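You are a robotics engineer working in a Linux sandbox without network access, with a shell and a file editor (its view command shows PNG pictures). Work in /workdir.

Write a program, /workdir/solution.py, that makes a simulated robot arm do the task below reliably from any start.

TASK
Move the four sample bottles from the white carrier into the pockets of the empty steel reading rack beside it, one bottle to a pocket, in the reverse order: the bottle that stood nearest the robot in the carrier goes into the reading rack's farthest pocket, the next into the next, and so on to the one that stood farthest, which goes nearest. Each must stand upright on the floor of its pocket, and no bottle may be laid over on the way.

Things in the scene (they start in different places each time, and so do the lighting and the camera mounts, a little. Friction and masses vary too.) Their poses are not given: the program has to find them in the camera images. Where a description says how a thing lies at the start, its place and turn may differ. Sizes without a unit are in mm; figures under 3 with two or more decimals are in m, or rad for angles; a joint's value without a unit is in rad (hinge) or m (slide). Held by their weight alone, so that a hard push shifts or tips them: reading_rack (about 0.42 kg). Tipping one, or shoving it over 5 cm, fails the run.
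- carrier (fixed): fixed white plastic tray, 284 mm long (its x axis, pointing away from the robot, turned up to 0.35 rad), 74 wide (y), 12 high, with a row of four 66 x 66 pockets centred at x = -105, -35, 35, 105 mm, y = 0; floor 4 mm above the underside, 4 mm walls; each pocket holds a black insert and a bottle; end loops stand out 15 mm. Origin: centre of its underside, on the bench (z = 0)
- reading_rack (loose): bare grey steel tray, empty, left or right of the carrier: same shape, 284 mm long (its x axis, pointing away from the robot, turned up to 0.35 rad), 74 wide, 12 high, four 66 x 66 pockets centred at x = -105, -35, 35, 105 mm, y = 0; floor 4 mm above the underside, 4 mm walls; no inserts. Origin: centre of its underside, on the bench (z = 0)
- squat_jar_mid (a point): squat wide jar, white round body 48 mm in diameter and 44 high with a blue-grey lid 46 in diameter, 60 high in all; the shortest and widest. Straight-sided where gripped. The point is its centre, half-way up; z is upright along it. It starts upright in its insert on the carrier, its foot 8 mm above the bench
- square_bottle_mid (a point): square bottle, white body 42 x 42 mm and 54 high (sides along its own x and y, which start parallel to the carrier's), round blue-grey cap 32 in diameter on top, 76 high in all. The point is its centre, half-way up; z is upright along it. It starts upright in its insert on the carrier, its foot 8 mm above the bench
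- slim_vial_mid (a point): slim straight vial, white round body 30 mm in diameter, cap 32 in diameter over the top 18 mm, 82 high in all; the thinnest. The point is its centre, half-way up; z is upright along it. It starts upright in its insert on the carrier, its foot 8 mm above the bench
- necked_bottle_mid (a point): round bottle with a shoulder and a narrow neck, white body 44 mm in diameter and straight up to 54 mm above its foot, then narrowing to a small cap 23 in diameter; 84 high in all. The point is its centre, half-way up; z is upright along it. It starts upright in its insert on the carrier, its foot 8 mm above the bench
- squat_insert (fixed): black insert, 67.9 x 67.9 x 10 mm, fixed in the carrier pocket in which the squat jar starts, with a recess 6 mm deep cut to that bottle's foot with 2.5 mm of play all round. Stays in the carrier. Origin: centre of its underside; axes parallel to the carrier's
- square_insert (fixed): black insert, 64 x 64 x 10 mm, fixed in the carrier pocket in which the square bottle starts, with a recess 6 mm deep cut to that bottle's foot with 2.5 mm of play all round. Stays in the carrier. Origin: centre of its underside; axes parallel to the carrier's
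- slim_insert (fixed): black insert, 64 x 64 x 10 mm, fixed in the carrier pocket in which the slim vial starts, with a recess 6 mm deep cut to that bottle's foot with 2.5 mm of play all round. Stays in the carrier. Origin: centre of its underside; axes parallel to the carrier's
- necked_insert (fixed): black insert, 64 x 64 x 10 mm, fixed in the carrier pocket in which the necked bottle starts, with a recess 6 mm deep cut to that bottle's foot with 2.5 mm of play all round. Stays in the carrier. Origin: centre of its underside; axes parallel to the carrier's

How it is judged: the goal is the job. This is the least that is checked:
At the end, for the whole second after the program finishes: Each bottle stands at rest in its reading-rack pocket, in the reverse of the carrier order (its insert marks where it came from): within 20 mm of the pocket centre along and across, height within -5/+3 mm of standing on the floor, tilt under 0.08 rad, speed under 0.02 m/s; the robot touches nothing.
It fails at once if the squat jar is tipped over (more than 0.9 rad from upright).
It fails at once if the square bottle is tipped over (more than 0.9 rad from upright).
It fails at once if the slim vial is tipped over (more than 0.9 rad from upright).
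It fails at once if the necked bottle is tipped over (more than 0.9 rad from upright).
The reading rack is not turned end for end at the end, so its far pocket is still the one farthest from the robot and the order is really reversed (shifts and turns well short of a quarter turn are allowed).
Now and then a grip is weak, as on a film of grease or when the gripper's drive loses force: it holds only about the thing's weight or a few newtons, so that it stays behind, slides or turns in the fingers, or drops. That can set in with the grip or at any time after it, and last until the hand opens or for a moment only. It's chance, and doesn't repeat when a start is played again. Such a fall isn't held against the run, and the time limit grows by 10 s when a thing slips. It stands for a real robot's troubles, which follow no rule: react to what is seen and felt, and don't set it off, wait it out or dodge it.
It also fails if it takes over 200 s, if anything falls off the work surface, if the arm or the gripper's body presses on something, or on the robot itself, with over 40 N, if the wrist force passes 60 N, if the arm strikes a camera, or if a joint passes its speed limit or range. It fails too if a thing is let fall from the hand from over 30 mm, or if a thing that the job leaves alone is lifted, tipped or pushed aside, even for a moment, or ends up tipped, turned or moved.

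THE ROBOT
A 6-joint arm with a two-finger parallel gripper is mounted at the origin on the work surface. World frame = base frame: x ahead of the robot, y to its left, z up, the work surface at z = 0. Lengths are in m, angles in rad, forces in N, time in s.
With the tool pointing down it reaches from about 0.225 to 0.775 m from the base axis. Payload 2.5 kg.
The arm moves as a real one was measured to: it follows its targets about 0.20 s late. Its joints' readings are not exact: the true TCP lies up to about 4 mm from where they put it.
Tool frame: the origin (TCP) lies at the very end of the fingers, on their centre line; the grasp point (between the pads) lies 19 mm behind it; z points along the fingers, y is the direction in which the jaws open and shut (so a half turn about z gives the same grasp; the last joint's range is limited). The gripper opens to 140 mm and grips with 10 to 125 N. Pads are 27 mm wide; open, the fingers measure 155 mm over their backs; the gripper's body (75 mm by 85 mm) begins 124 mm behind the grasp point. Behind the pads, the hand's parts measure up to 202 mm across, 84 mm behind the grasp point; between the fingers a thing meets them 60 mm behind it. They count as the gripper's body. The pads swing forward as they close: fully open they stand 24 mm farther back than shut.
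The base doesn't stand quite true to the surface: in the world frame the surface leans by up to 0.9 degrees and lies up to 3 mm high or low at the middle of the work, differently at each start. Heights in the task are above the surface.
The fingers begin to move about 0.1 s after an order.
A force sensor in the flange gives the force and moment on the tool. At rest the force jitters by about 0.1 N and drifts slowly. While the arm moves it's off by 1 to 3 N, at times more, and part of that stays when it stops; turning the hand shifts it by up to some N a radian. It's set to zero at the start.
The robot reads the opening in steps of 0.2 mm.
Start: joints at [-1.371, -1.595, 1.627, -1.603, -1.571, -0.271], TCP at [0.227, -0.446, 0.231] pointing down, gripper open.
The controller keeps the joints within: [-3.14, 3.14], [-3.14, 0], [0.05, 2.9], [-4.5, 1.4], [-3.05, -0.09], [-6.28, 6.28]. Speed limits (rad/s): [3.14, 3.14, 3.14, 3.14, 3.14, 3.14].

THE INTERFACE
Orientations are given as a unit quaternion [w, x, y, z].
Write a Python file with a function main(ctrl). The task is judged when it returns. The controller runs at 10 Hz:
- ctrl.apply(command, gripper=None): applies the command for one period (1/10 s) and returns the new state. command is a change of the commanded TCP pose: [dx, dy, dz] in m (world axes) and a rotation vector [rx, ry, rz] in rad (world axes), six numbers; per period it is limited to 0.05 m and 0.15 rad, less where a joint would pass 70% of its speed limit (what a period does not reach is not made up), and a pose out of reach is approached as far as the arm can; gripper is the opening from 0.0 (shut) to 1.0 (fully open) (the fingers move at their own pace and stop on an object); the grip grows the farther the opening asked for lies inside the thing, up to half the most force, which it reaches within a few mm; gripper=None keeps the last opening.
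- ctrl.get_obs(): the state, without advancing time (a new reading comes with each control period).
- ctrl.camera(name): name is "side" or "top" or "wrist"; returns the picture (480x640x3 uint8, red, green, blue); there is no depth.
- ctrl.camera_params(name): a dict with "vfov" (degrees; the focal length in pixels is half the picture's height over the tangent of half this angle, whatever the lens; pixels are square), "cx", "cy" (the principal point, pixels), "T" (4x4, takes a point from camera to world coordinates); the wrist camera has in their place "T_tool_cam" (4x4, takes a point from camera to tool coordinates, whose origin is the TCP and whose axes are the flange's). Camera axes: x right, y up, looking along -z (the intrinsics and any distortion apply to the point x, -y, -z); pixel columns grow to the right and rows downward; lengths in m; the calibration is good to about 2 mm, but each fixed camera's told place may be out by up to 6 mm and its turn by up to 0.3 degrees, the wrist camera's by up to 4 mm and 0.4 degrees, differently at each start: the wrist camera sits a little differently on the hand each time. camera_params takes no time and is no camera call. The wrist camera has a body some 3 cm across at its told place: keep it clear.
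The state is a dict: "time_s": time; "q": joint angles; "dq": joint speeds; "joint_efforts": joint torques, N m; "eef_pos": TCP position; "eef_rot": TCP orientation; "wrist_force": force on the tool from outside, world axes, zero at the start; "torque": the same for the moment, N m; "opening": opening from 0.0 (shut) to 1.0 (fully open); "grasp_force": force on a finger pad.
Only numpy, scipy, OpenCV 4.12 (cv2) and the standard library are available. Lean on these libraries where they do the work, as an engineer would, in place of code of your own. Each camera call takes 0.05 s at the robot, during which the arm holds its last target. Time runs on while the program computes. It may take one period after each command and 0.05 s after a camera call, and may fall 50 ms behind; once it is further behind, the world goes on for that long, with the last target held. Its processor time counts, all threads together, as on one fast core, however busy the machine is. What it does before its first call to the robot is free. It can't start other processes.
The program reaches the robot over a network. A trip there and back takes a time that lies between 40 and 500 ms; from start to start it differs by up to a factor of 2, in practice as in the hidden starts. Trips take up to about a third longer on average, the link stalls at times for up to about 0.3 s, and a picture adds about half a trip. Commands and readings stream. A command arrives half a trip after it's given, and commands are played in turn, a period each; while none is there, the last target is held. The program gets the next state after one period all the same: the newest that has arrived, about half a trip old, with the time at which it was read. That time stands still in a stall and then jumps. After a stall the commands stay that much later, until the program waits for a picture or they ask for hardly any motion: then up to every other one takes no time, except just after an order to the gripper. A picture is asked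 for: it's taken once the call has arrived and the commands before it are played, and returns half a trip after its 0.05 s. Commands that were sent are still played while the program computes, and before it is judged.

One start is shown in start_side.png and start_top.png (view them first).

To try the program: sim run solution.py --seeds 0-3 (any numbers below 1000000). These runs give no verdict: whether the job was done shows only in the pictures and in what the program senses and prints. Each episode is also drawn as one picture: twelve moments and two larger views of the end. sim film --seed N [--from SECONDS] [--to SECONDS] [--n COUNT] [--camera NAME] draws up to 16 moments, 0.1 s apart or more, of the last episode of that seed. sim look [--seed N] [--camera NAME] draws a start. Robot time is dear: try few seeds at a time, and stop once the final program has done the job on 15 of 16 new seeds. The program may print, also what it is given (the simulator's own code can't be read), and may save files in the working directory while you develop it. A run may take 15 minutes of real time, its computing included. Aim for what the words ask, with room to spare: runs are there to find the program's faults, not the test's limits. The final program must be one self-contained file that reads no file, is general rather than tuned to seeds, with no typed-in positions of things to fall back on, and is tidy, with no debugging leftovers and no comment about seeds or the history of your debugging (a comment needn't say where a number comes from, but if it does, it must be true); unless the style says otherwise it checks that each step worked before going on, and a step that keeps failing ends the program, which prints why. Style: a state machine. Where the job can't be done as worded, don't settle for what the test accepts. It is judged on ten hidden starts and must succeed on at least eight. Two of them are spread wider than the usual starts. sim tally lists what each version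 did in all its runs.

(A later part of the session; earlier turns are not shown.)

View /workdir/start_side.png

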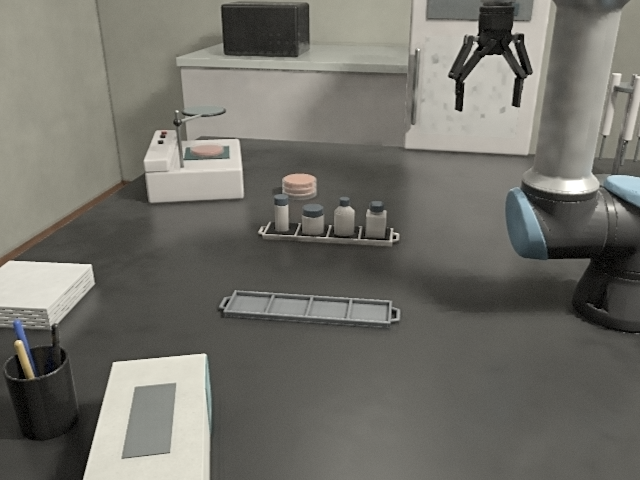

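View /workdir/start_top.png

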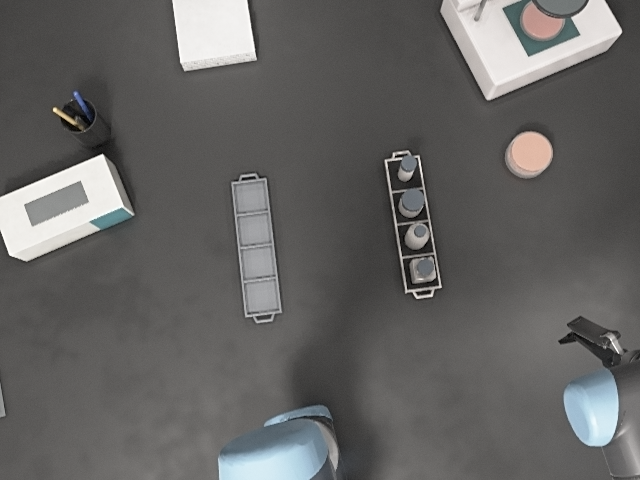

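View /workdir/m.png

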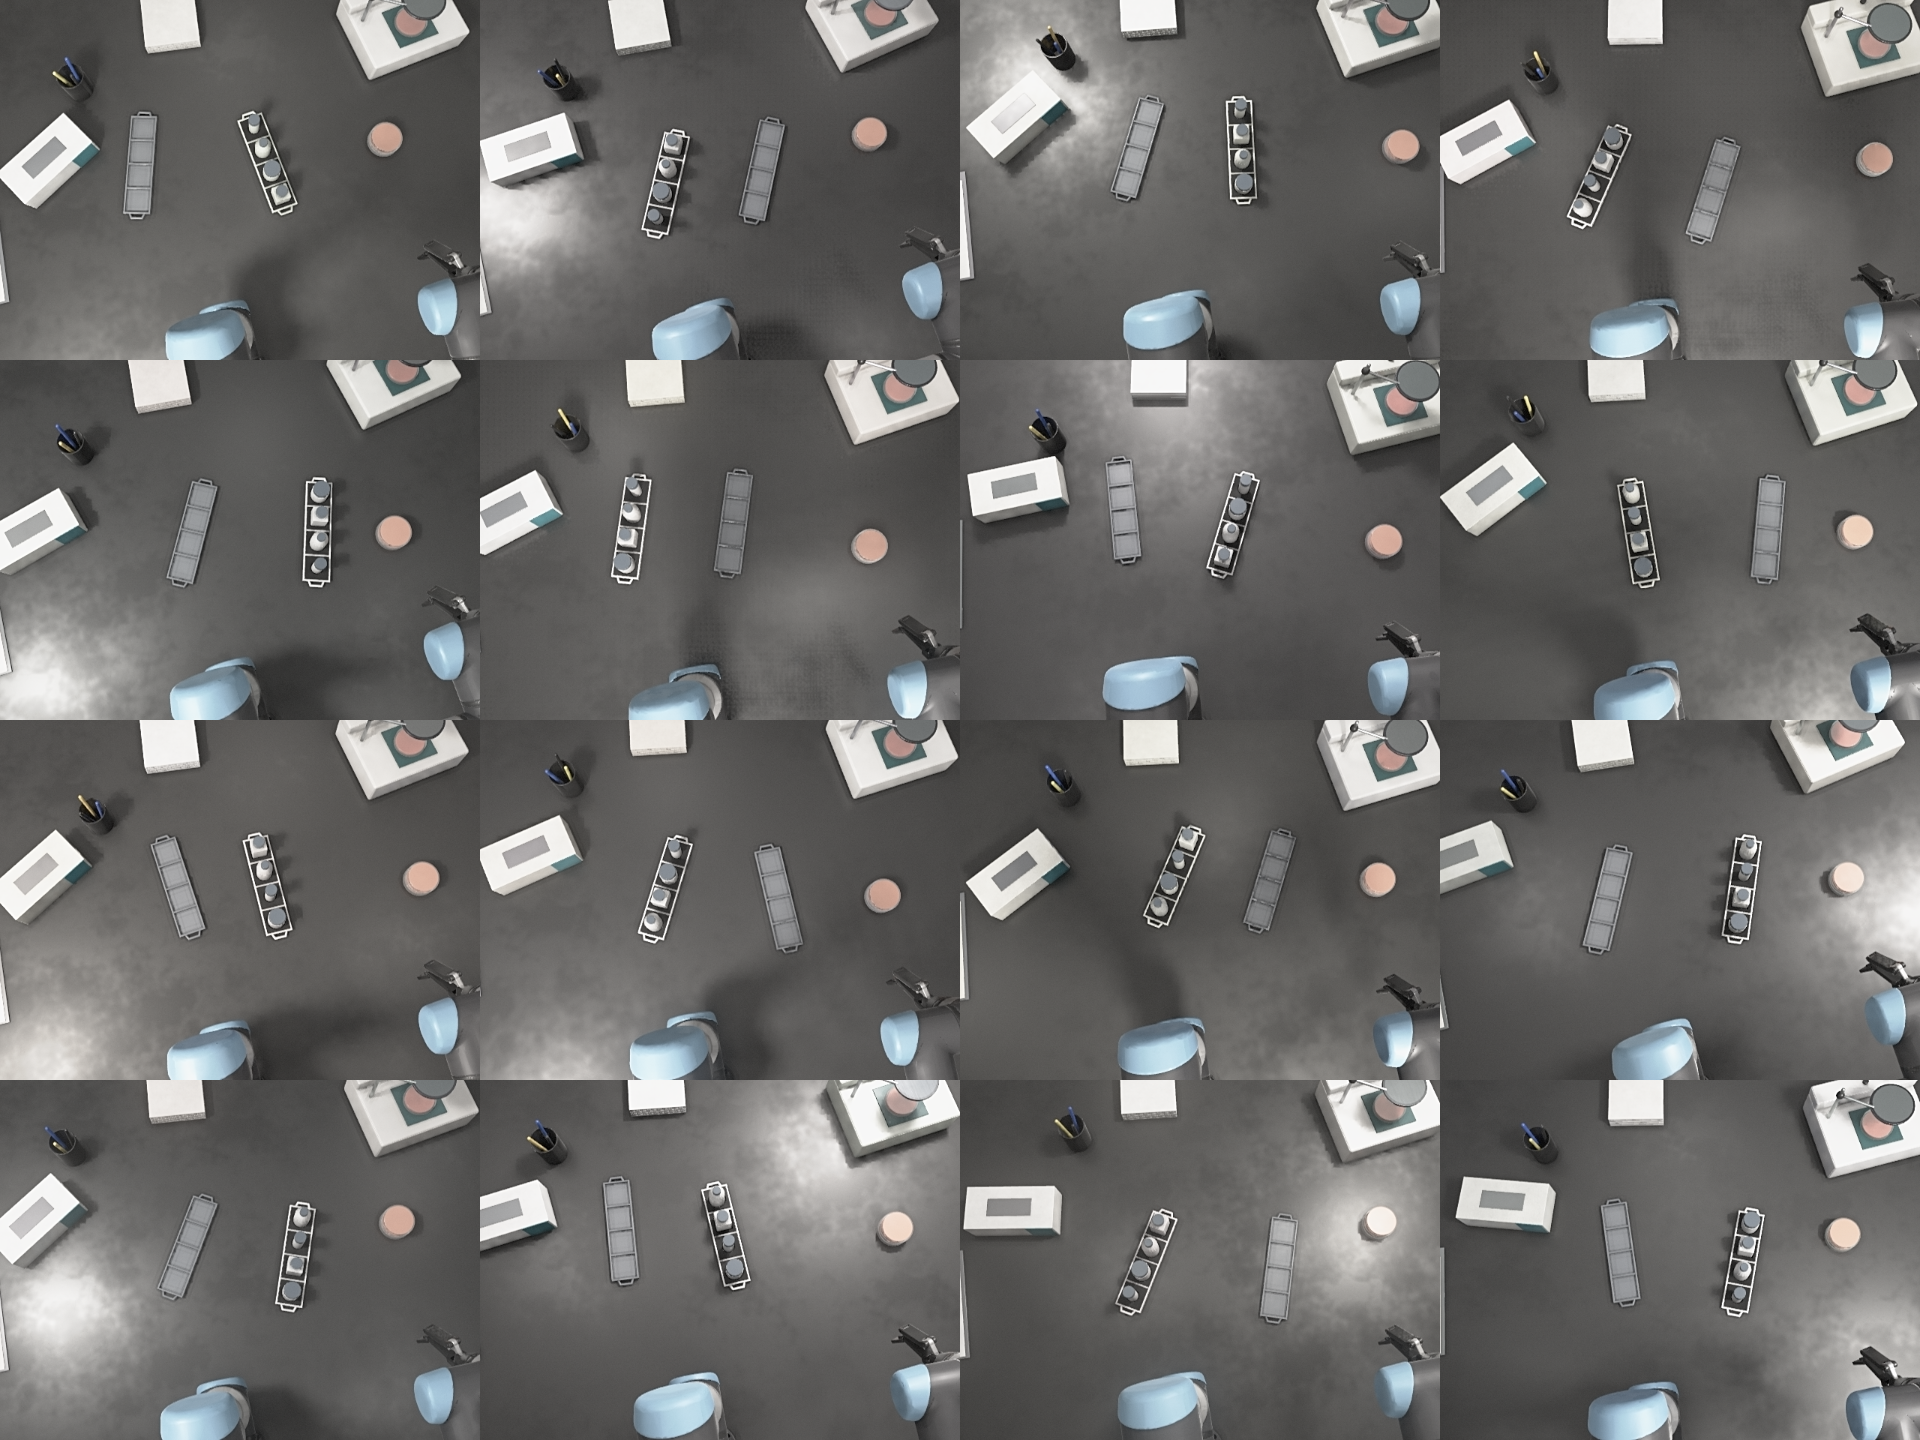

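```bash
cd /workdir; mkdir -p d; cat > probe.py <<'E'
import numpy as np, pickle, time
from scipy.spatial.transform import Rotation as R
def main(ctrl):
    o=ctrl.get_obs(); print(o)
    P={n:ctrl.camera_params(n) for n in("top","side","wrist")}; print(P)
    D={'P':P,'top':ctrl.camera('top'),'side':ctrl.camera('side'),'w':[],'log':[]}
    p=np.array(o['eef_pos']); r=R.from_quat(o['eef_rot'],scalar_first=True); print(r.as_matrix())
    def go(pt,rt,g=None,n=None):
        nonlocal p,r
        pt=np.array(pt); d=pt-p; w=(rt*r.inv()).as_rotvec()
        n=n or int(max(np.linalg.norm(d)/0.025,np.linalg.norm(w)/0.08,1))+1
        s=np.diff((1-np.cos(np.linspace(0,np.pi,n+1)))/2)
        for k in list(s)+[0]*10:
            o=ctrl.apply(np.r_[d*k,w*k],g); p=p+d*k; D['log'].append((p.copy(),g,o))
        r=rt
        print(p,o['eef_pos'],o['time_s'],o['q'],o['wrist_force'],o['opening'])
        D['w'].append((ctrl.camera('wrist'),ctrl.get_obs(),ctrl.camera('side'),ctrl.camera('top')))
    m=r.as_matrix(); yaw=np.arctan2(m[1,0],m[0,0]); print(yaw)
    y0=0 if abs(yaw)<np.pi/2 else np.pi
    rt=R.from_euler('z',y0)*R.from_euler('x',np.pi)
    go([.5,-.13,.23],rt)
    go([.5,.13,.23],rt)
    go([.5,.13,.14],rt,0.55)
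    go([.5,-.13,.14],rt,0.3)
    go([.5,-.13,.14],rt,0.0)
    pickle.dump(D,open(f'd/probe_{int(time.time())}.pkl','wb'))
E
sim run probe.py --seeds 1; ls d
```

```text
seed 1: ran (14.35 s)
  peaks (forces smoothed over 0.04 s; joint_speed as a share of its limit): {'wrist_N': 1.47, 'joint_speed': 0.26}
  printed:
    {'time_s': 0.0, 'q': array([-1.3713  , -1.594488,  1.6272  , -1.603524, -1.570788, -0.271284]), 'dq': array([ 7.46069420e-05,  2.98386436e-05, -8.78569654e-04,  5.98217553e-04,
            7.13595094e-04,  4.50473337e-04]), 'joint_efforts': array([ 2.64516036e-01, -2.27022321e+01, -2.36963634e+01, -2.63274492e+00,
            2.07171187e-02,  3.84058957e-03]), 'eef_pos': array([ 0.22681182, -0.44561721,  0.23119548]), 'eef_rot': array([ 2.90017916e-06,  8.52520341e-01, -5.22694049e-01,  8.38660710e-06]), 'wrist_force': array([0., 0., 0.]), 'torque': array([0.00802169, 0.00534748, 0.00302266]), 'grasp_force': 0.0, 'opening': 1.0006857142857142}
    {'top': {'vfov': 40.437632233854124, 'cx': 329.45197296492313, 'cy': 238.1307871723265, 'T': array([[-3.77007539e-02,  9.77970915e-01, -2.05308407e-01,
             2.47550541e-01],
           [-9.99254568e-01, -3.86025666e-02, -3.87401631e-04,
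            -2.21320195e-02],
           [-8.30429900e-03,  2.05140759e-01,  9.78697250e-01,
             1.34799173e+00],
           [ 0.00000000e+00,  0.00000000e+00,  0.00000000e+00,
             1.00000000e+00]])}, 'side': {'vfov': 43.604051331215, 'cx': 327.80398979516013, 'cy': 241.73089346599062, 'T': array([[-0.98283861,  0.07300558, -0.16940619,  0.32334553],
           [-0.18431378, -0.42613519,  0.88568461,  0.99933505],
           [-0.00753002,  0.90170892,  0.43227805,  0.55839862],
           [ 0.        ,  0.        ,  0.        ,  1.        ]])}, 'wrist': {'vfov': 64.64224076563511, 'cx': 321.45546961897855, 'cy': 239.05303609753796, 'T_tool_cam': array([[-4.27769012e-04,  9.70900483e-01,  2.39482920e-01,
             8.06043435e-02],
           [ 9.99999529e-01,  6.23864749e-04, -7.43024909e-04,
            -1.56123715e-02],
           [-8.70808195e-04,  2.39482490e-01, -9.70900293e-01,
            -2.23578405e-01],
           [ 0.00000000e+00,  0.00000000e+00,  0.00000000e+00,
             1.00000000e+00]])}}
    [[ 4.53581862e-01 -8.91214617e-01  1.12676935e-05]
     [-8.91214617e-01 -4.53581862e-01 -1.37121827e-05]
     [ 1.73313191e-05 -3.82233581e-06 -1.00000000e+00]]
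    -1.10001599996787
    [ 0.5  -0.13  0.23] [ 0.49996926 -0.13000954  0.22997355] 3.0667 [-0.516756 -1.553844  1.589796 -1.606656 -1.570848 -0.516732] [ 1.87729863  5.88746972 -0.02102876] 1.0006857142857142
    [0.5  0.13 0.23] [0.49997737 0.12998875 0.22996158] 5.7917 [-0.008004 -1.55382   1.589796 -1.606656 -1.570836 -0.008004] [2.27390291 5.78341901 0.07930067] 1.0006857142857142
    [0.5  0.13 0.14] [0.4999857  0.12999879 0.14002774] 7.825 [-0.007992 -1.521672  1.789116 -1.838232 -1.570824 -0.008004] [2.35424603 6.15616912 0.46156063] 0.550092857142857
    [ 0.5  -0.13  0.14] [ 0.4999936 -0.1299695  0.1400036] 10.55 [-0.51672  -1.52166   1.789164 -1.83828  -1.570764 -0.516768] [2.72834875 6.20484998 0.04525571] 0.29992142857142856
    [ 0.5  -0.13  0.14] [ 0.50001288 -0.12997142  0.14001457] 12.3667 [-0.516696 -1.521636  1.789116 -1.83828  -1.570776 -0.516732] [ 2.52841377  6.17400327 -0.10398874] 0.0
seed 1 drawn, picture: /workdir/pics/film_1_1.png
1 run
probe_1799219898.pkl
```

```bash
cd /workdir; python3 -c "
import cv2,numpy as np,pickle,glob
D=pickle.load(open(glob.glob('d/probe*')[0],'rb'))
w=[x[0] for x in D['w']]+[D['w'][3][2]]
cv2.imwrite('m.png',np.vstack([np.hstack(w[:3]),np.hstack(w[3:])])[...,::-1])
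np.set_printoptions(precision=4,suppress=True,linewidth=200)
for p,g,o in D['log']: print(round(o['time_s'],2),p,o['eef_pos'],o['wrist_force'].round(2),g,round(o['opening'],3),round(o['grasp_force'],1))
"
```

View /workdir/m.png

```text
0.47 [ 0.2291 -0.4429  0.2312] [ 0.2268 -0.4456  0.2312] [-0.    0.19  0.2 ] None 1.001 0.0
0.57 [ 0.236  -0.435   0.2312] [ 0.227  -0.4455  0.2312] [ 0.02 -0.07  0.19] None 1.001 0.0
0.67 [ 0.2473 -0.422   0.2311] [ 0.2281 -0.4441  0.2312] [-0.53 -0.21 -0.22] None 1.001 0.0
0.77 [ 0.2625 -0.4044  0.231 ] [ 0.2319 -0.4398  0.2311] [-0.35 -0.17 -0.22] None 1.001 0.0
0.87 [ 0.2811 -0.3829  0.231 ] [ 0.2395 -0.4312  0.2311] [-0.61 -0.39 -0.33] None 1.001 0.0
0.97 [ 0.3025 -0.3581  0.2309] [ 0.2511 -0.4181  0.2311] [ 0.19 -0.07 -0.07] None 1.001 0.0
1.07 [ 0.326  -0.331   0.2308] [ 0.2666 -0.4008  0.231 ] [-0.55 -0.09  0.02] None 1.001 0.0
1.16 [ 0.3508 -0.3024  0.2307] [ 0.2836 -0.3816  0.231 ] [-0.42 -0.11 -0.86] None 1.001 0.0
1.27 [ 0.376  -0.2732  0.2305] [ 0.3067 -0.3555  0.2309] [1.12 1.37 0.39] None 1.001 0.0
1.37 [ 0.4008 -0.2446  0.2304] [ 0.3301 -0.3292  0.2308] [1.94 1.99 1.04] None 1.001 0.0
1.47 [ 0.4243 -0.2175  0.2303] [ 0.3544 -0.3013  0.2307] [ 2.29  3.04 -0.77] None 1.001 0.0
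1.57 [ 0.4457 -0.1927  0.2302] [ 0.379  -0.2731  0.2306] [ 1.85  3.38 -0.64] None 1.001 0.0
1.67 [ 0.4644 -0.1712  0.2302] [ 0.403  -0.2452  0.2305] [ 1.32  4.63 -0.1 ] None 1.001 0.0
1.77 [ 0.4795 -0.1536  0.2301] [ 0.4256 -0.2188  0.2305] [1.88 4.83 0.13] None 1.001 0.0
1.87 [ 0.4908 -0.1407  0.23  ] [ 0.4462 -0.1946  0.2304] [2.45 5.32 1.95] None 1.001 0.0
1.97 [ 0.4977 -0.1327  0.23  ] [ 0.4639 -0.1736  0.2303] [2.68 6.52 0.33] None 1.001 0.0
2.07 [ 0.5  -0.13  0.23] [ 0.4782 -0.1565  0.2303] [ 2.53  6.09 -0.17] None 1.001 0.0
2.17 [ 0.5  -0.13  0.23] [ 0.4887 -0.1438  0.2301] [ 3.26  6.72 -0.54] None 1.001 0.0
2.27 [ 0.5  -0.13  0.23] [ 0.495 -0.136  0.23 ] [3.17 6.29 0.29] None 1.001 0.0
2.37 [ 0.5  -0.13  0.23] [ 0.4981 -0.1323  0.23  ] [ 2.83  6.11 -0.15] None 1.001 0.0
2.47 [ 0.5  -0.13  0.23] [ 0.4993 -0.1308  0.23  ] [ 2.27  5.82 -0.08] None 1.001 0.0
2.57 [ 0.5  -0.13  0.23] [ 0.4997 -0.1303  0.23  ] [ 2.   6.1 -0.3] None 1.001 0.0
2.67 [ 0.5  -0.13  0.23] [ 0.4999 -0.1301  0.23  ] [ 2.14  5.95 -0.14] None 1.001 0.0
2.77 [ 0.5  -0.13  0.23] [ 0.4999 -0.13    0.23  ] [ 2.08  5.96 -0.1 ] None 1.001 0.0
2.86 [ 0.5  -0.13  0.23] [ 0.5  -0.13  0.23] [ 1.97  6.12 -0.49] None 1.001 0.0
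2.97 [ 0.5  -0.13  0.23] [ 0.5  -0.13  0.23] [ 2.07  6.06 -0.15] None 1.001 0.0
3.07 [ 0.5  -0.13  0.23] [ 0.5  -0.13  0.23] [ 1.88  5.89 -0.02] None 1.001 0.0
3.78 [ 0.5    -0.1247  0.23  ] [ 0.5  -0.13  0.23] [ 1.94  5.93 -0.14] None 1.001 0.0
3.89 [ 0.5    -0.1094  0.23  ] [ 0.5    -0.1298  0.23  ] [ 2.14  5.51 -0.04] None 1.001 0.0
3.99 [ 0.5    -0.0851  0.23  ] [ 0.5    -0.1272  0.23  ] [ 1.78  4.9  -0.1 ] None 1.001 0.0
4.09 [ 0.5   -0.054  0.23 ] [ 0.5001 -0.1187  0.23  ] [ 2.43  4.72 -0.41] None 1.001 0.0
4.19 [ 0.5    -0.0185  0.23  ] [ 0.5004 -0.1024  0.2299] [ 2.    4.15 -0.09] None 1.001 0.0
4.29 [0.5    0.0185 0.23  ] [ 0.5007 -0.0784  0.23  ] [2.63 5.03 0.23] None 1.001 0.0
4.39 [0.5   0.054 0.23 ] [ 0.5012 -0.0483  0.23  ] [2.27 4.99 1.12] None 1.001 0.0
4.49 [0.5    0.0851 0.23  ] [ 0.5015 -0.0144  0.23  ] [2.4  6.4  0.52] None 1.001 0.0
4.58 [0.5    0.1094 0.23  ] [0.5017 0.0176 0.2301] [2.63 5.51 0.79] None 1.001 0.0
4.69 [0.5    0.1247 0.23  ] [0.5016 0.0538 0.2301] [ 3.16  5.56 -0.58] None 1.001 0.0
4.79 [0.5  0.13 0.23] [0.5012 0.0827 0.2301] [2.11 6.62 0.35] None 1.001 0.0
4.89 [0.5  0.13 0.23] [0.5008 0.1051 0.23  ] [ 2.49  7.06 -0.23] None 1.001 0.0
4.99 [0.5  0.13 0.23] [0.5004 0.119  0.2301] [2.1  6.48 0.34] None 1.001 0.0
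5.09 [0.5  0.13 0.23] [0.5002 0.1258 0.23  ] [2.18 6.41 0.27] None 1.001 0.0
5.19 [0.5  0.13 0.23] [0.5    0.1284 0.23  ] [2.36 6.05 0.53] None 1.001 0.0
5.29 [0.5  0.13 0.23] [0.5    0.1295 0.23  ] [2.18 6.02 0.14] None 1.001 0.0
5.39 [0.5  0.13 0.23] [0.5    0.1298 0.23  ] [2.34 6.03 0.04] None 1.001 0.0
5.49 [0.5  0.13 0.23] [0.5    0.1299 0.23  ] [2.6  5.89 0.03] None 1.001 0.0
5.59 [0.5  0.13 0.23] [0.5  0.13 0.23] [2.48 5.96 0.15] None 1.001 0.0
5.69 [0.5  0.13 0.23] [0.5  0.13 0.23] [2.32 5.74 0.27] None 1.001 0.0
5.79 [0.5  0.13 0.23] [0.5  0.13 0.23] [2.27 5.78 0.08] None 1.001 0.0
6.53 [0.5    0.13   0.2168] [0.5  0.13 0.23] [2.46 5.68 0.21] 0.55 1.001 0.0
6.62 [0.5   0.13  0.185] [0.5001 0.13   0.2295] [2.5  6.14 1.29] 0.55 1.001 0.0
6.72 [0.5    0.13   0.1532] [0.5004 0.13   0.2235] [2.32 5.35 2.25] 0.55 0.856 0.0
6.83 [0.5  0.13 0.14] [0.501  0.13   0.2059] [2.01 6.25 0.6 ] 0.55 0.677 0.0
6.92 [0.5  0.13 0.14] [0.501  0.13   0.1802] [ 1.77  6.47 -0.68] 0.55 0.552 0.0
7.03 [0.5  0.13 0.14] [0.5005 0.13   0.1587] [ 2.12  5.98 -1.27] 0.55 0.55 0.0
7.12 [0.5  0.13 0.14] [0.5001 0.13   0.1473] [ 2.08  6.39 -0.13] 0.55 0.55 0.0
7.22 [0.5  0.13 0.14] [0.5    0.13   0.1427] [ 2.37  5.71 -0.32] 0.55 0.55 0.0
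7.33 [0.5  0.13 0.14] [0.5   0.13  0.141] [2.27 5.86 0.23] 0.55 0.55 0.0
7.42 [0.5  0.13 0.14] [0.5    0.13   0.1403] [2.05 5.83 0.23] 0.55 0.55 0.0
7.53 [0.5  0.13 0.14] [0.5    0.13   0.1401] [2.08 6.08 0.16] 0.55 0.55 0.0
7.62 [0.5  0.13 0.14] [0.5  0.13 0.14] [2.35 6.24 0.27] 0.55 0.55 0.0
7.72 [0.5  0.13 0.14] [0.5  0.13 0.14] [2.34 5.98 0.22] 0.55 0.55 0.0
7.83 [0.5  0.13 0.14] [0.5  0.13 0.14] [2.35 6.16 0.46] 0.55 0.55 0.0
8.55 [0.5    0.1247 0.14  ] [0.5  0.13 0.14] [2.35 6.1  0.59] 0.3 0.55 0.0
8.65 [0.5    0.1094 0.14  ] [0.5    0.1297 0.14  ] [2.19 6.4  0.26] 0.3 0.55 0.0
8.74 [0.5    0.0851 0.14  ] [0.5    0.1274 0.14  ] [ 2.49  6.87 -0.12] 0.3 0.405 0.0
8.85 [0.5   0.054 0.14 ] [0.5001 0.1186 0.14  ] [2.55 7.24 0.15] 0.3 0.3 0.0
8.95 [0.5    0.0185 0.14  ] [0.5003 0.1023 0.14  ] [ 1.99  7.55 -0.38] 0.3 0.3 0.0
9.05 [ 0.5    -0.0185  0.14  ] [0.5007 0.0784 0.14  ] [ 3.11  7.13 -0.26] 0.3 0.3 0.0
9.15 [ 0.5   -0.054  0.14 ] [0.5012 0.0483 0.1401] [2.59 6.86 0.62] 0.3 0.3 0.0
9.25 [ 0.5    -0.0851  0.14  ] [0.5015 0.0145 0.1401] [2.96 6.68 0.46] 0.3 0.3 0.0
9.35 [ 0.5    -0.1094  0.14  ] [ 0.5017 -0.0205  0.1401] [2.01 5.39 0.08] 0.3 0.3 0.0
9.45 [ 0.5    -0.1247  0.14  ] [ 0.5016 -0.0537  0.1401] [ 1.99  6.17 -0.11] 0.3 0.3 0.0
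9.55 [ 0.5  -0.13  0.14] [ 0.5013 -0.0828  0.14  ] [2.84 5.8  0.3 ] 0.3 0.3 0.0
9.65 [ 0.5  -0.13  0.14] [ 0.5008 -0.105   0.14  ] [2.7  4.57 0.08] 0.3 0.3 0.0
9.75 [ 0.5  -0.13  0.14] [ 0.5004 -0.1191  0.14  ] [2.25 5.22 0.58] 0.3 0.3 0.0
9.85 [ 0.5  -0.13  0.14] [ 0.5001 -0.1258  0.1399] [2.19 5.59 0.17] 0.3 0.3 0.0
9.94 [ 0.5  -0.13  0.14] [ 0.5    -0.1283  0.14  ] [ 2.17  6.04 -0.21] 0.3 0.3 0.0
10.05 [ 0.5  -0.13  0.14] [ 0.5    -0.1294  0.14  ] [2.48 6.31 0.18] 0.3 0.3 0.0
10.15 [ 0.5  -0.13  0.14] [ 0.5    -0.1298  0.14  ] [2.5  6.17 0.05] 0.3 0.3 0.0
10.25 [ 0.5  -0.13  0.14] [ 0.5    -0.1299  0.14  ] [ 2.52  6.01 -0.06] 0.3 0.3 0.0
10.35 [ 0.5  -0.13  0.14] [ 0.5    -0.1299  0.14  ] [2.3  6.   0.08] 0.3 0.3 0.0
10.45 [ 0.5  -0.13  0.14] [ 0.5  -0.13  0.14] [2.57 6.35 0.05] 0.3 0.3 0.0
10.55 [ 0.5  -0.13  0.14] [ 0.5  -0.13  0.14] [2.73 6.2  0.05] 0.3 0.3 0.0
11.28 [ 0.5  -0.13  0.14] [ 0.5  -0.13  0.14] [ 2.38  6.21 -0.06] 0.0 0.3 0.0
11.38 [ 0.5  -0.13  0.14] [ 0.5  -0.13  0.14] [2.87 6.16 0.06] 0.0 0.3 0.0
11.47 [ 0.5  -0.13  0.14] [ 0.5  -0.13  0.14] [2.44 5.97 0.01] 0.0 0.141 0.0
11.57 [ 0.5  -0.13  0.14] [ 0.5  -0.13  0.14] [ 2.68  6.01 -0.02] 0.0 0.001 0.0
11.68 [ 0.5  -0.13  0.14] [ 0.5  -0.13  0.14] [2.76 5.98 0.1 ] 0.0 0.0 0.0
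11.78 [ 0.5  -0.13  0.14] [ 0.5  -0.13  0.14] [ 2.7   6.25 -0.01] 0.0 0.0 0.0
11.88 [ 0.5  -0.13  0.14] [ 0.5  -0.13  0.14] [2.65 6.12 0.  ] 0.0 0.0 0.0
11.97 [ 0.5  -0.13  0.14] [ 0.5  -0.13  0.14] [ 2.39  6.15 -0.07] 0.0 0.0 0.0
12.07 [ 0.5  -0.13  0.14] [ 0.5  -0.13  0.14] [ 2.47  6.11 -0.06] 0.0 0.0 0.0
12.18 [ 0.5  -0.13  0.14] [ 0.5  -0.13  0.14] [ 2.36  6.01 -0.03] 0.0 0.0 0.0
12.28 [ 0.5  -0.13  0.14] [ 0.5  -0.13  0.14] [ 2.62  5.97 -0.07] 0.0 0.0 0.0
12.37 [ 0.5  -0.13  0.14] [ 0.5  -0.13  0.14] [ 2.53  6.17 -0.1 ] 0.0 0.0 0.0
```

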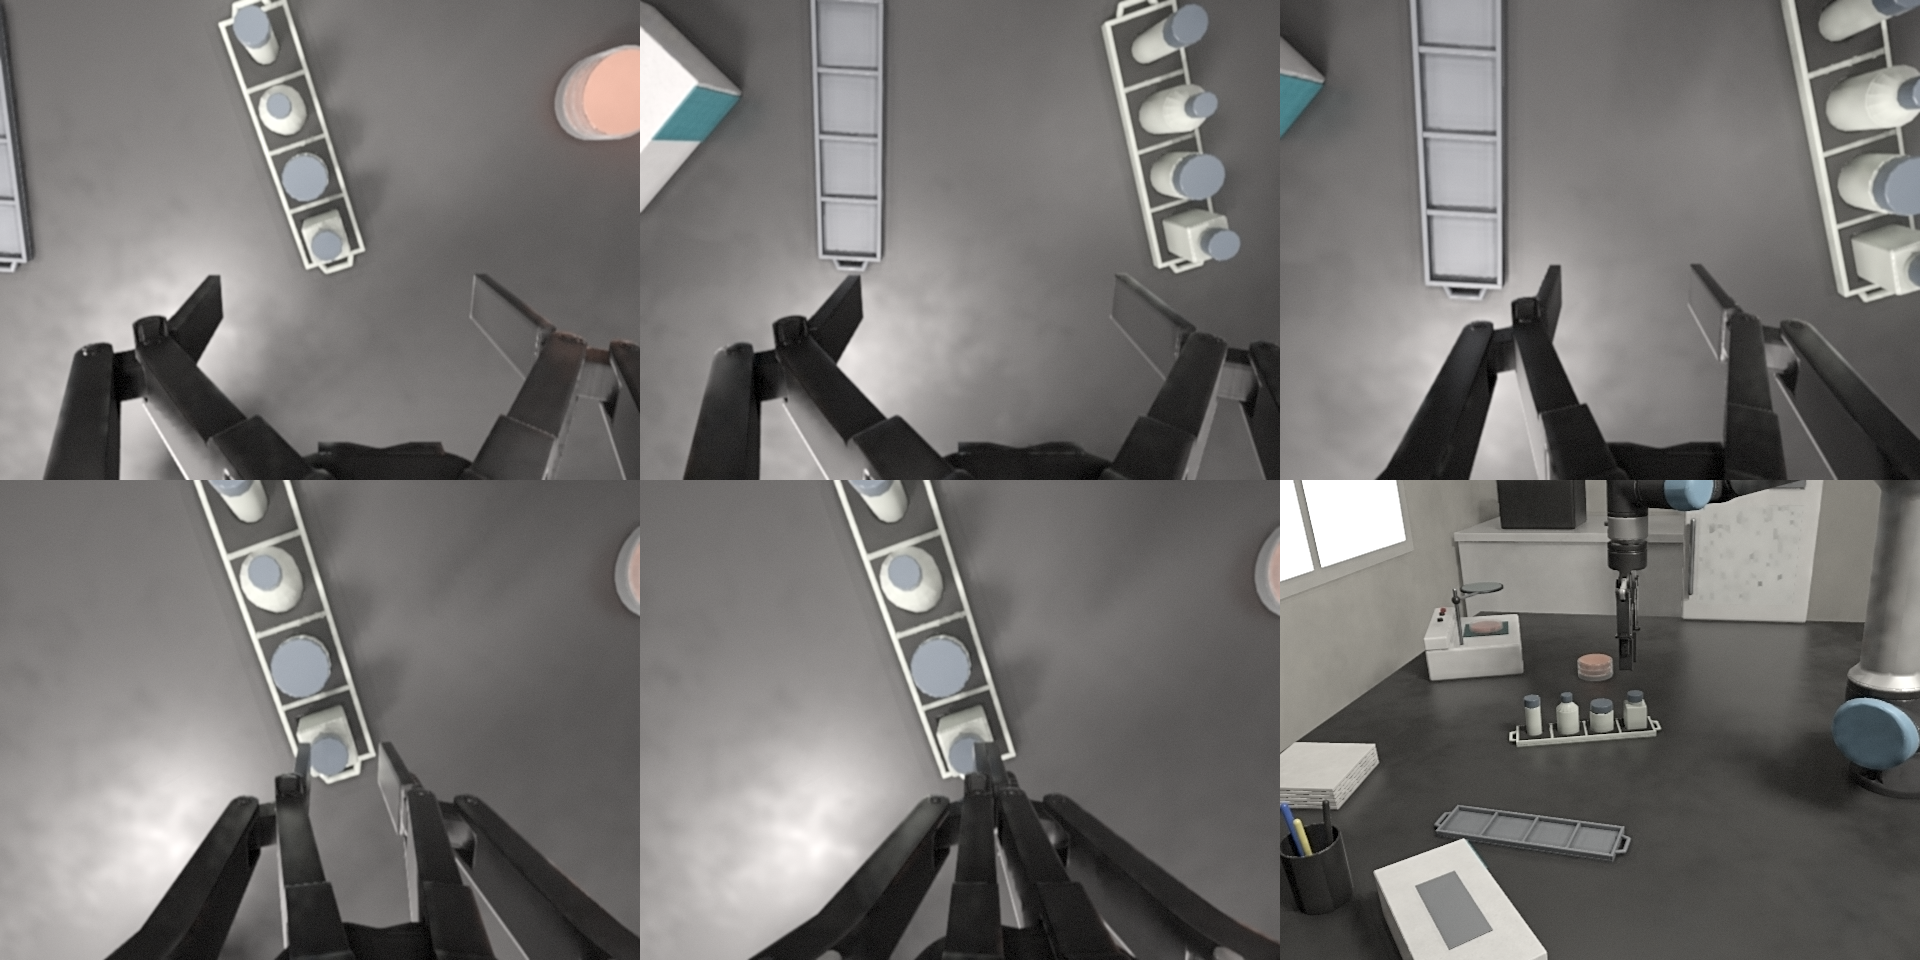

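```bash
cd /workdir; python3 -c "
import cv2,numpy as np,pickle,glob
D=pickle.load(open(glob.glob('d/probe*')[0],'rb'))
a=D['w'][2][0][80:310,100:260];b=D['w'][3][0][40:270,200:360];c=D['w'][1][0][40:270,470:630]
cv2.imwrite('m.png',cv2.resize(np.hstack([a,b,c]),None,fx=4,fy=4,interpolation=cv2.INTER_CUBIC)[...,::-1])
print(D['w'][2][0][170,130:232:2].mean(1).astype(int)); print(D['w'][2][0][120:150,180].mean(1).astype(int))
print(D['w'][2][0][170,180],D['w'][2][0][170,280],D['w'][3][0][185,300],D['w'][3][0][120,275])
ims=[cv2.imread(f'pics/look_{i}.png')[100:340,130:490] for i in (7,10,11,15,18,19)]
cv2.imwrite('m2.png',cv2.resize(np.vstack([np.hstack(ims[:3]),np.hstack(ims[3:])]),None,fx=1.8,fy=1.8,interpolation=cv2.INTER_CUBIC))
"
```

View /workdir/m.png

View /workdir/m2.png

```text
[115 114 111 102 123 186 192 130  80 121 154 172 175 177 177 179 180 180
 183 185 183 183 185 186 187 187 187 185 186 186 185 185 187 188 183 185
 186 182 183 188 188 180 164 170 190 181 105  82  82 104 121]
[180 178 177 177 177 182 183 181 173 149 117 101  99 120 155 181 188 192
 183 169 158 154 162 170 177 181 182 181 180 179]
[186 186 190] [132 129 127] [162 169 178] [244 244 234]
```

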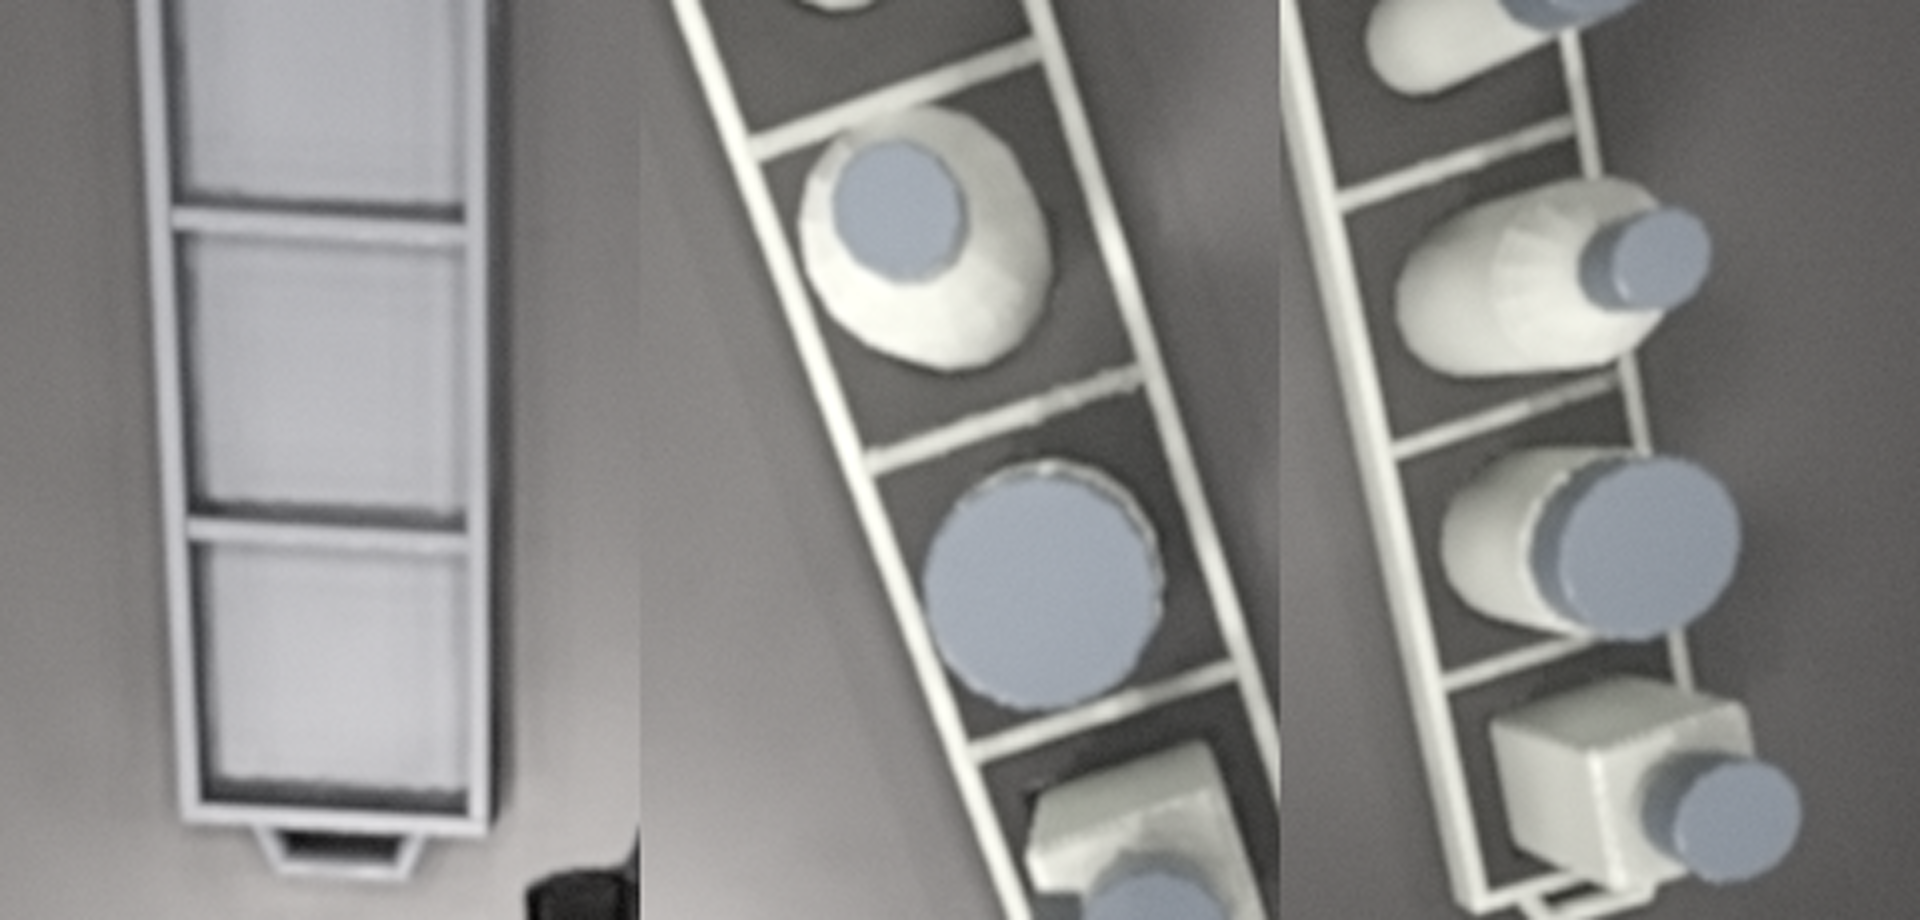

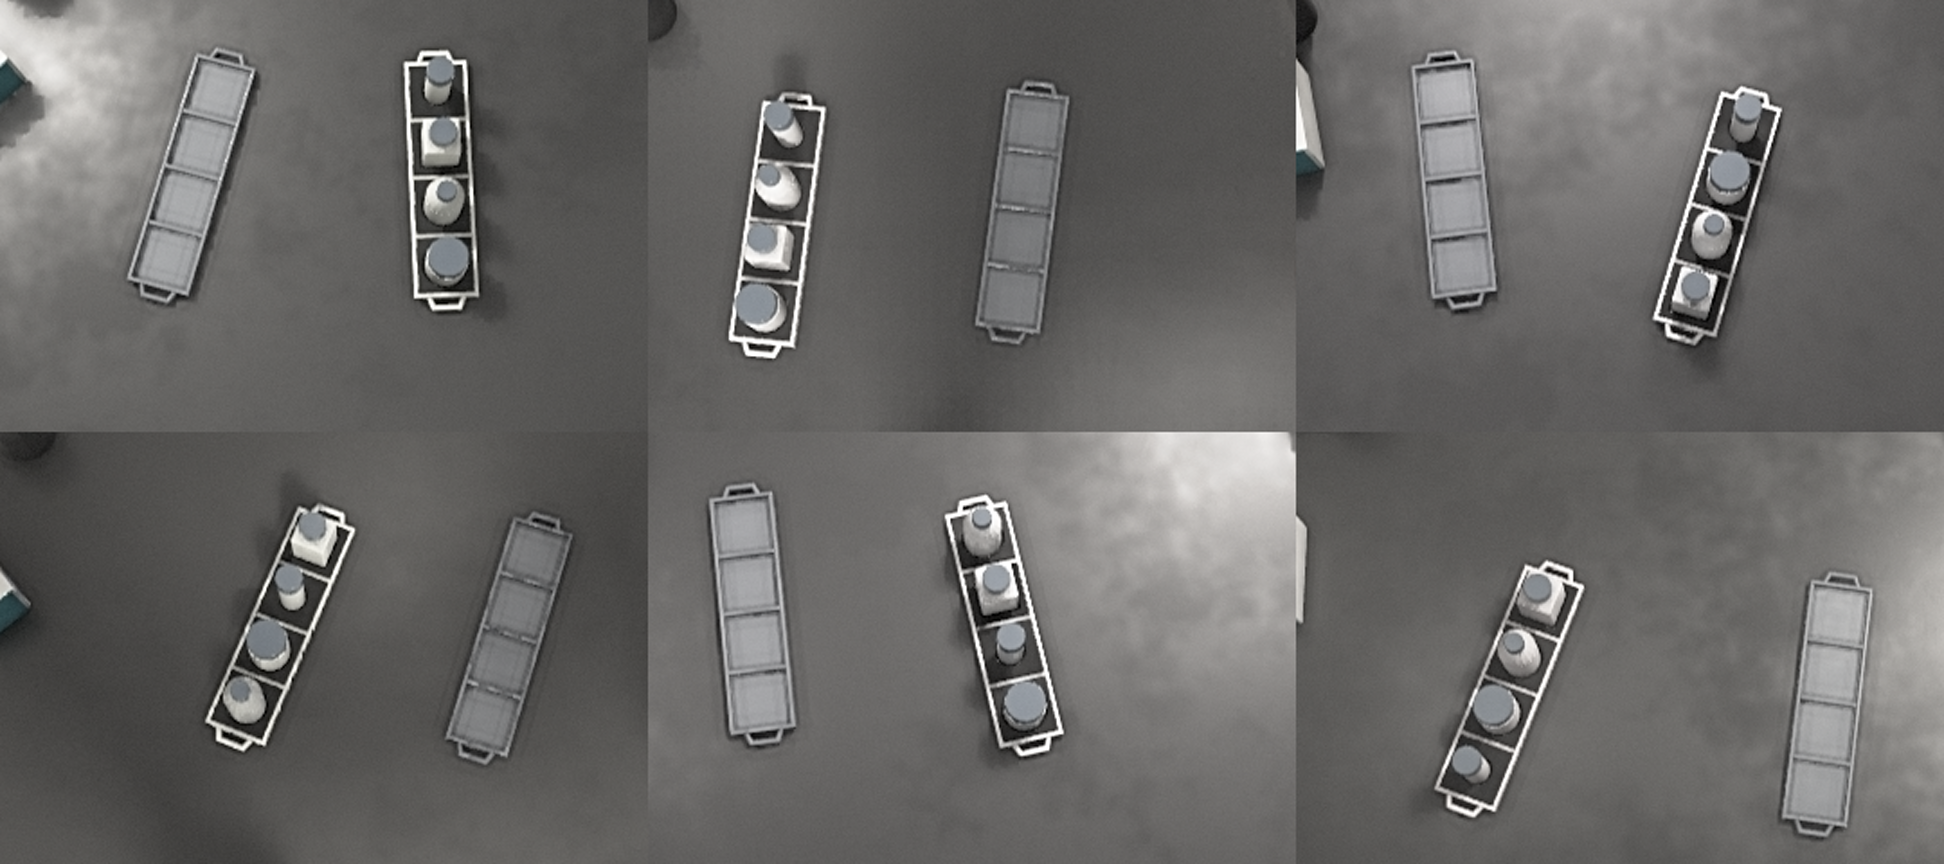

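```bash
cd /workdir; cat > vis.py <<'E'
import cv2
import numpy as np
from scipy.optimize import least_squares
from scipy.spatial.transform import Rotation as Rot

cv2.setNumThreads(1)

POCKET_X = (-0.105, -0.035, 0.035, 0.105)
RUNG_X = (-0.140, -0.070, 0.0, 0.070, 0.140)
RAIL_Y = 0.035
WALL_TOP = 0.012


def pose(position, rotation):
    T = np.eye(4)
    T[:3, :3], T[:3, 3] = rotation.as_matrix(), position
    return T


def nudge(step):
    return pose(step[:3], Rot.from_rotvec(step[3:]))


def transform(T, points):
    return np.asarray(points) @ T[:3, :3].T + T[:3, 3]


def heading(T):
    return np.arctan2(T[1, 0], T[0, 0])


class View:
    """A picture and the camera that took it, which sits at `mount` in the frame `base`."""

    def __init__(self, image, params, base, mount):
        self.image, self.base, self.mount = image, base, mount
        f = image.shape[0] / 2 / np.tan(np.radians(params["vfov"]) / 2)
        self.K = np.array([[f, 0, -params["cx"]], [0, -f, -params["cy"]], [0, 0, -1]])
        self.gray = cv2.cvtColor(image, cv2.COLOR_RGB2GRAY).astype(np.float32)

    def matrix(self, mount=None):
        T = self.base @ (self.mount if mount is None else mount)
        return self.K @ np.linalg.inv(T)[:3]

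    def project(self, points, mount=None):
        P = self.matrix(mount)
        h = np.asarray(points) @ P[:, :3].T + P[:, 3]
        return h[..., :2] / h[..., 2:]

    def on_plane(self, pixel, z):
        P = self.matrix()
        h = np.linalg.solve(np.c_[P[:, :2], P[:, 2] * z + P[:, 3]], [*pixel, 1])
        return np.r_[h[:2] / h[2], z]


def sample(channel, pixels):
    uv = pixels.astype(np.float32).reshape(-1, pixels.shape[-2], 2)
    out = cv2.remap(channel, uv, None, cv2.INTER_LINEAR, borderValue=np.nan)
    return out.reshape(pixels.shape[:-1])


def find_ladders(view, centre, half, yaws, count):
    """Poses of the best `count` matches of a tray's wall pattern round `centre`, with their scores."""
    cell = 0.002
    nx, ny = (2 * int(h / cell) + 1 for h in half)
    log = np.log(view.gray + 10)
    rungs = [round(x / cell) for x in RUNG_X]
    found = []
    for yaw in yaws:
        frame = pose([*centre[:2], centre[2] + WALL_TOP], Rot.from_euler("z", yaw))
        grid = frame @ np.array([[cell, 0, -cell * (nx // 2)], [0, cell, -cell * (ny // 2)], [0, 0, 0], [0, 0, 1]])
        flat = cv2.warpPerspective(log, view.matrix() @ grid, (nx, ny), borderMode=cv2.BORDER_REPLICATE,
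                                   flags=cv2.INTER_LINEAR | cv2.WARP_INVERSE_MAP)
        ridges = []
        for axis, short, long in ((0, (5, 1), (135, 2)), (1, (1, 5), (1, 31))):
            line = cv2.blur(flat, short)
            ridge = line - np.maximum(np.roll(line, 2, axis), np.roll(line, -2, axis))
            ridges.append(cv2.blur(np.clip(ridge, 0, 0.1) * 10, long))
        rail = np.sqrt(np.abs(np.roll(ridges[0], 17, 0) * np.roll(ridges[0], -18, 0)))
        rung = np.mean([np.roll(ridges[1], -k, 1) for k in rungs], axis=0)
        score = np.sqrt(np.abs(rail * rung))
        for _ in range(count):
            _, best, _, (i, j) = cv2.minMaxLoc(score)
            spot = grid @ [i, j, 1]
            found.append((best, pose([*spot[:2], centre[2]], Rot.from_euler("z", yaw))))
            score[max(j - 30, 0):j + 30, max(i - 120, 0):i + 120] = 0
    picked = []
    for score, T in sorted(found, key=lambda item: -item[0]):
        offsets = [np.abs(transform(np.linalg.inv(other), T[:3, 3])) for _, other in picked]
        if all(x > 0.28 or y > 0.075 for x, y, _ in offsets):
            picked.append((score, T))
    return picked[:count]
E
cat > t1.py <<'E'
from vis import *
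import pickle,glob,time
D=pickle.load(open(glob.glob('d/probe*')[0],'rb'))
P=D['P']['top']
out=[]
for i in range(5,21):
    im=cv2.imread(f'pics/look_{i}.png')[...,::-1].copy()
    v=View(im,P,np.eye(4),P['T']); t=time.time()
    L=find_ladders(v,[.52,0,0],(.4,.5),np.arange(-.6,.61,.02),3)
    print(i,round(time.time()-t,2),[(round(s,2),T[:2,3].round(3),round(heading(T),2)) for s,T in L])
    for s,T in L[:2]:
        cv2.polylines(im,[v.project(transform(T,[[-.14,-.035,.012],[.14,-.035,.012],[.14,.035,.012],[-.14,.035,.012]])).round().astype(np.int32)],True,(255,0,0))
    out.append(im[90:350,120:520])
cv2.imwrite('m.png',np.vstack([np.hstack(out[r*4:r*4+4]) for r in range(4)])[...,::-1])
E
python3 t1.py
```

View /workdir/m.png

```text
5 0.29 [(0.95, array([ 0.576, -0.079]), np.float64(0.32)), (0.9, array([0.583, 0.279]), np.float64(-0.06)), (0.12, array([ 0.317, -0.53 ]), np.float64(0.26))]
6 0.23 [(0.9, array([0.526, 0.149]), np.float64(-0.24)), (0.84, array([ 0.552, -0.12 ]), np.float64(-0.26)), (0.14, array([0.886, 0.464]), np.float64(0.0))]
7 0.23 [(0.92, array([0.63 , 0.173]), np.float64(-0.3)), (0.83, array([ 0.612, -0.12 ]), np.float64(0.0)), (0.12, array([ 0.23 , -0.534]), np.float64(0.22))]
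8 0.23 [(0.88, array([0.55 , 0.223]), np.float64(-0.42)), (0.8, array([ 0.496, -0.093]), np.float64(-0.36)), (0.11, array([0.856, 0.407]), np.float64(-0.2))]
9 0.22 [(0.92, array([ 0.544, -0.22 ]), np.float64(-0.1)), (0.86, array([0.555, 0.131]), np.float64(-0.26)), (0.1, array([0.872, 0.484]), np.float64(0.06))]
10 0.23 [(0.85, array([ 0.576, -0.041]), np.float64(-0.16)), (0.71, array([0.571, 0.247]), np.float64(-0.14)), (0.13, array([0.554, 0.533]), np.float64(0.44))]
11 0.23 [(0.8, array([ 0.57 , -0.097]), np.float64(-0.32)), (0.75, array([0.627, 0.215]), np.float64(0.08)), (0.13, array([0.911, 0.45 ]), np.float64(0.02))]
12 0.24 [(0.86, array([ 0.551, -0.25 ]), np.float64(-0.16)), (0.69, array([0.554, 0.116]), np.float64(0.14)), (0.13, array([0.713, 0.426]), np.float64(0.6))]
13 0.23 [(0.9, array([ 0.568, -0.078]), np.float64(0.2)), (0.74, array([0.573, 0.173]), np.float64(0.3)), (0.11, array([0.84 , 0.421]), np.float64(0.14))]
14 0.24 [(0.91, array([0.567, 0.151]), np.float64(-0.3)), (0.86, array([ 0.527, -0.163]), np.float64(0.18)), (0.13, array([ 0.204, -0.513]), np.float64(0.16))]
15 0.24 [(0.75, array([0.601, 0.069]), np.float64(-0.42)), (0.68, array([ 0.577, -0.201]), np.float64(-0.36)), (0.12, array([ 0.969, -0.375]), np.float64(0.22))]
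16 0.22 [(0.9, array([ 0.554, -0.176]), np.float64(-0.2)), (0.82, array([0.54 , 0.199]), np.float64(-0.24)), (0.11, array([0.774, 0.48 ]), np.float64(0.06))]
17 0.23 [(0.98, array([ 0.533, -0.158]), np.float64(-0.2)), (0.96, array([0.573, 0.144]), np.float64(-0.38)), (0.1, array([ 0.257, -0.536]), np.float64(0.22))]
18 0.23 [(0.78, array([ 0.597, -0.019]), np.float64(0.2)), (0.5, array([0.623, 0.278]), np.float64(0.1)), (0.13, array([ 0.22 , -0.534]), np.float64(0.2))]
19 0.24 [(0.89, array([0.53 , 0.148]), np.float64(-0.4)), (0.82, array([ 0.498, -0.222]), np.float64(-0.18)), (0.11, array([ 0.223, -0.536]), np.float64(0.2))]
20 0.27 [(0.95, array([0.558, 0.166]), np.float64(0.12)), (0.87, array([ 0.517, -0.178]), np.float64(-0.22)), (0.12, array([0.945, 0.411]), np.float64(-0.06))]
```

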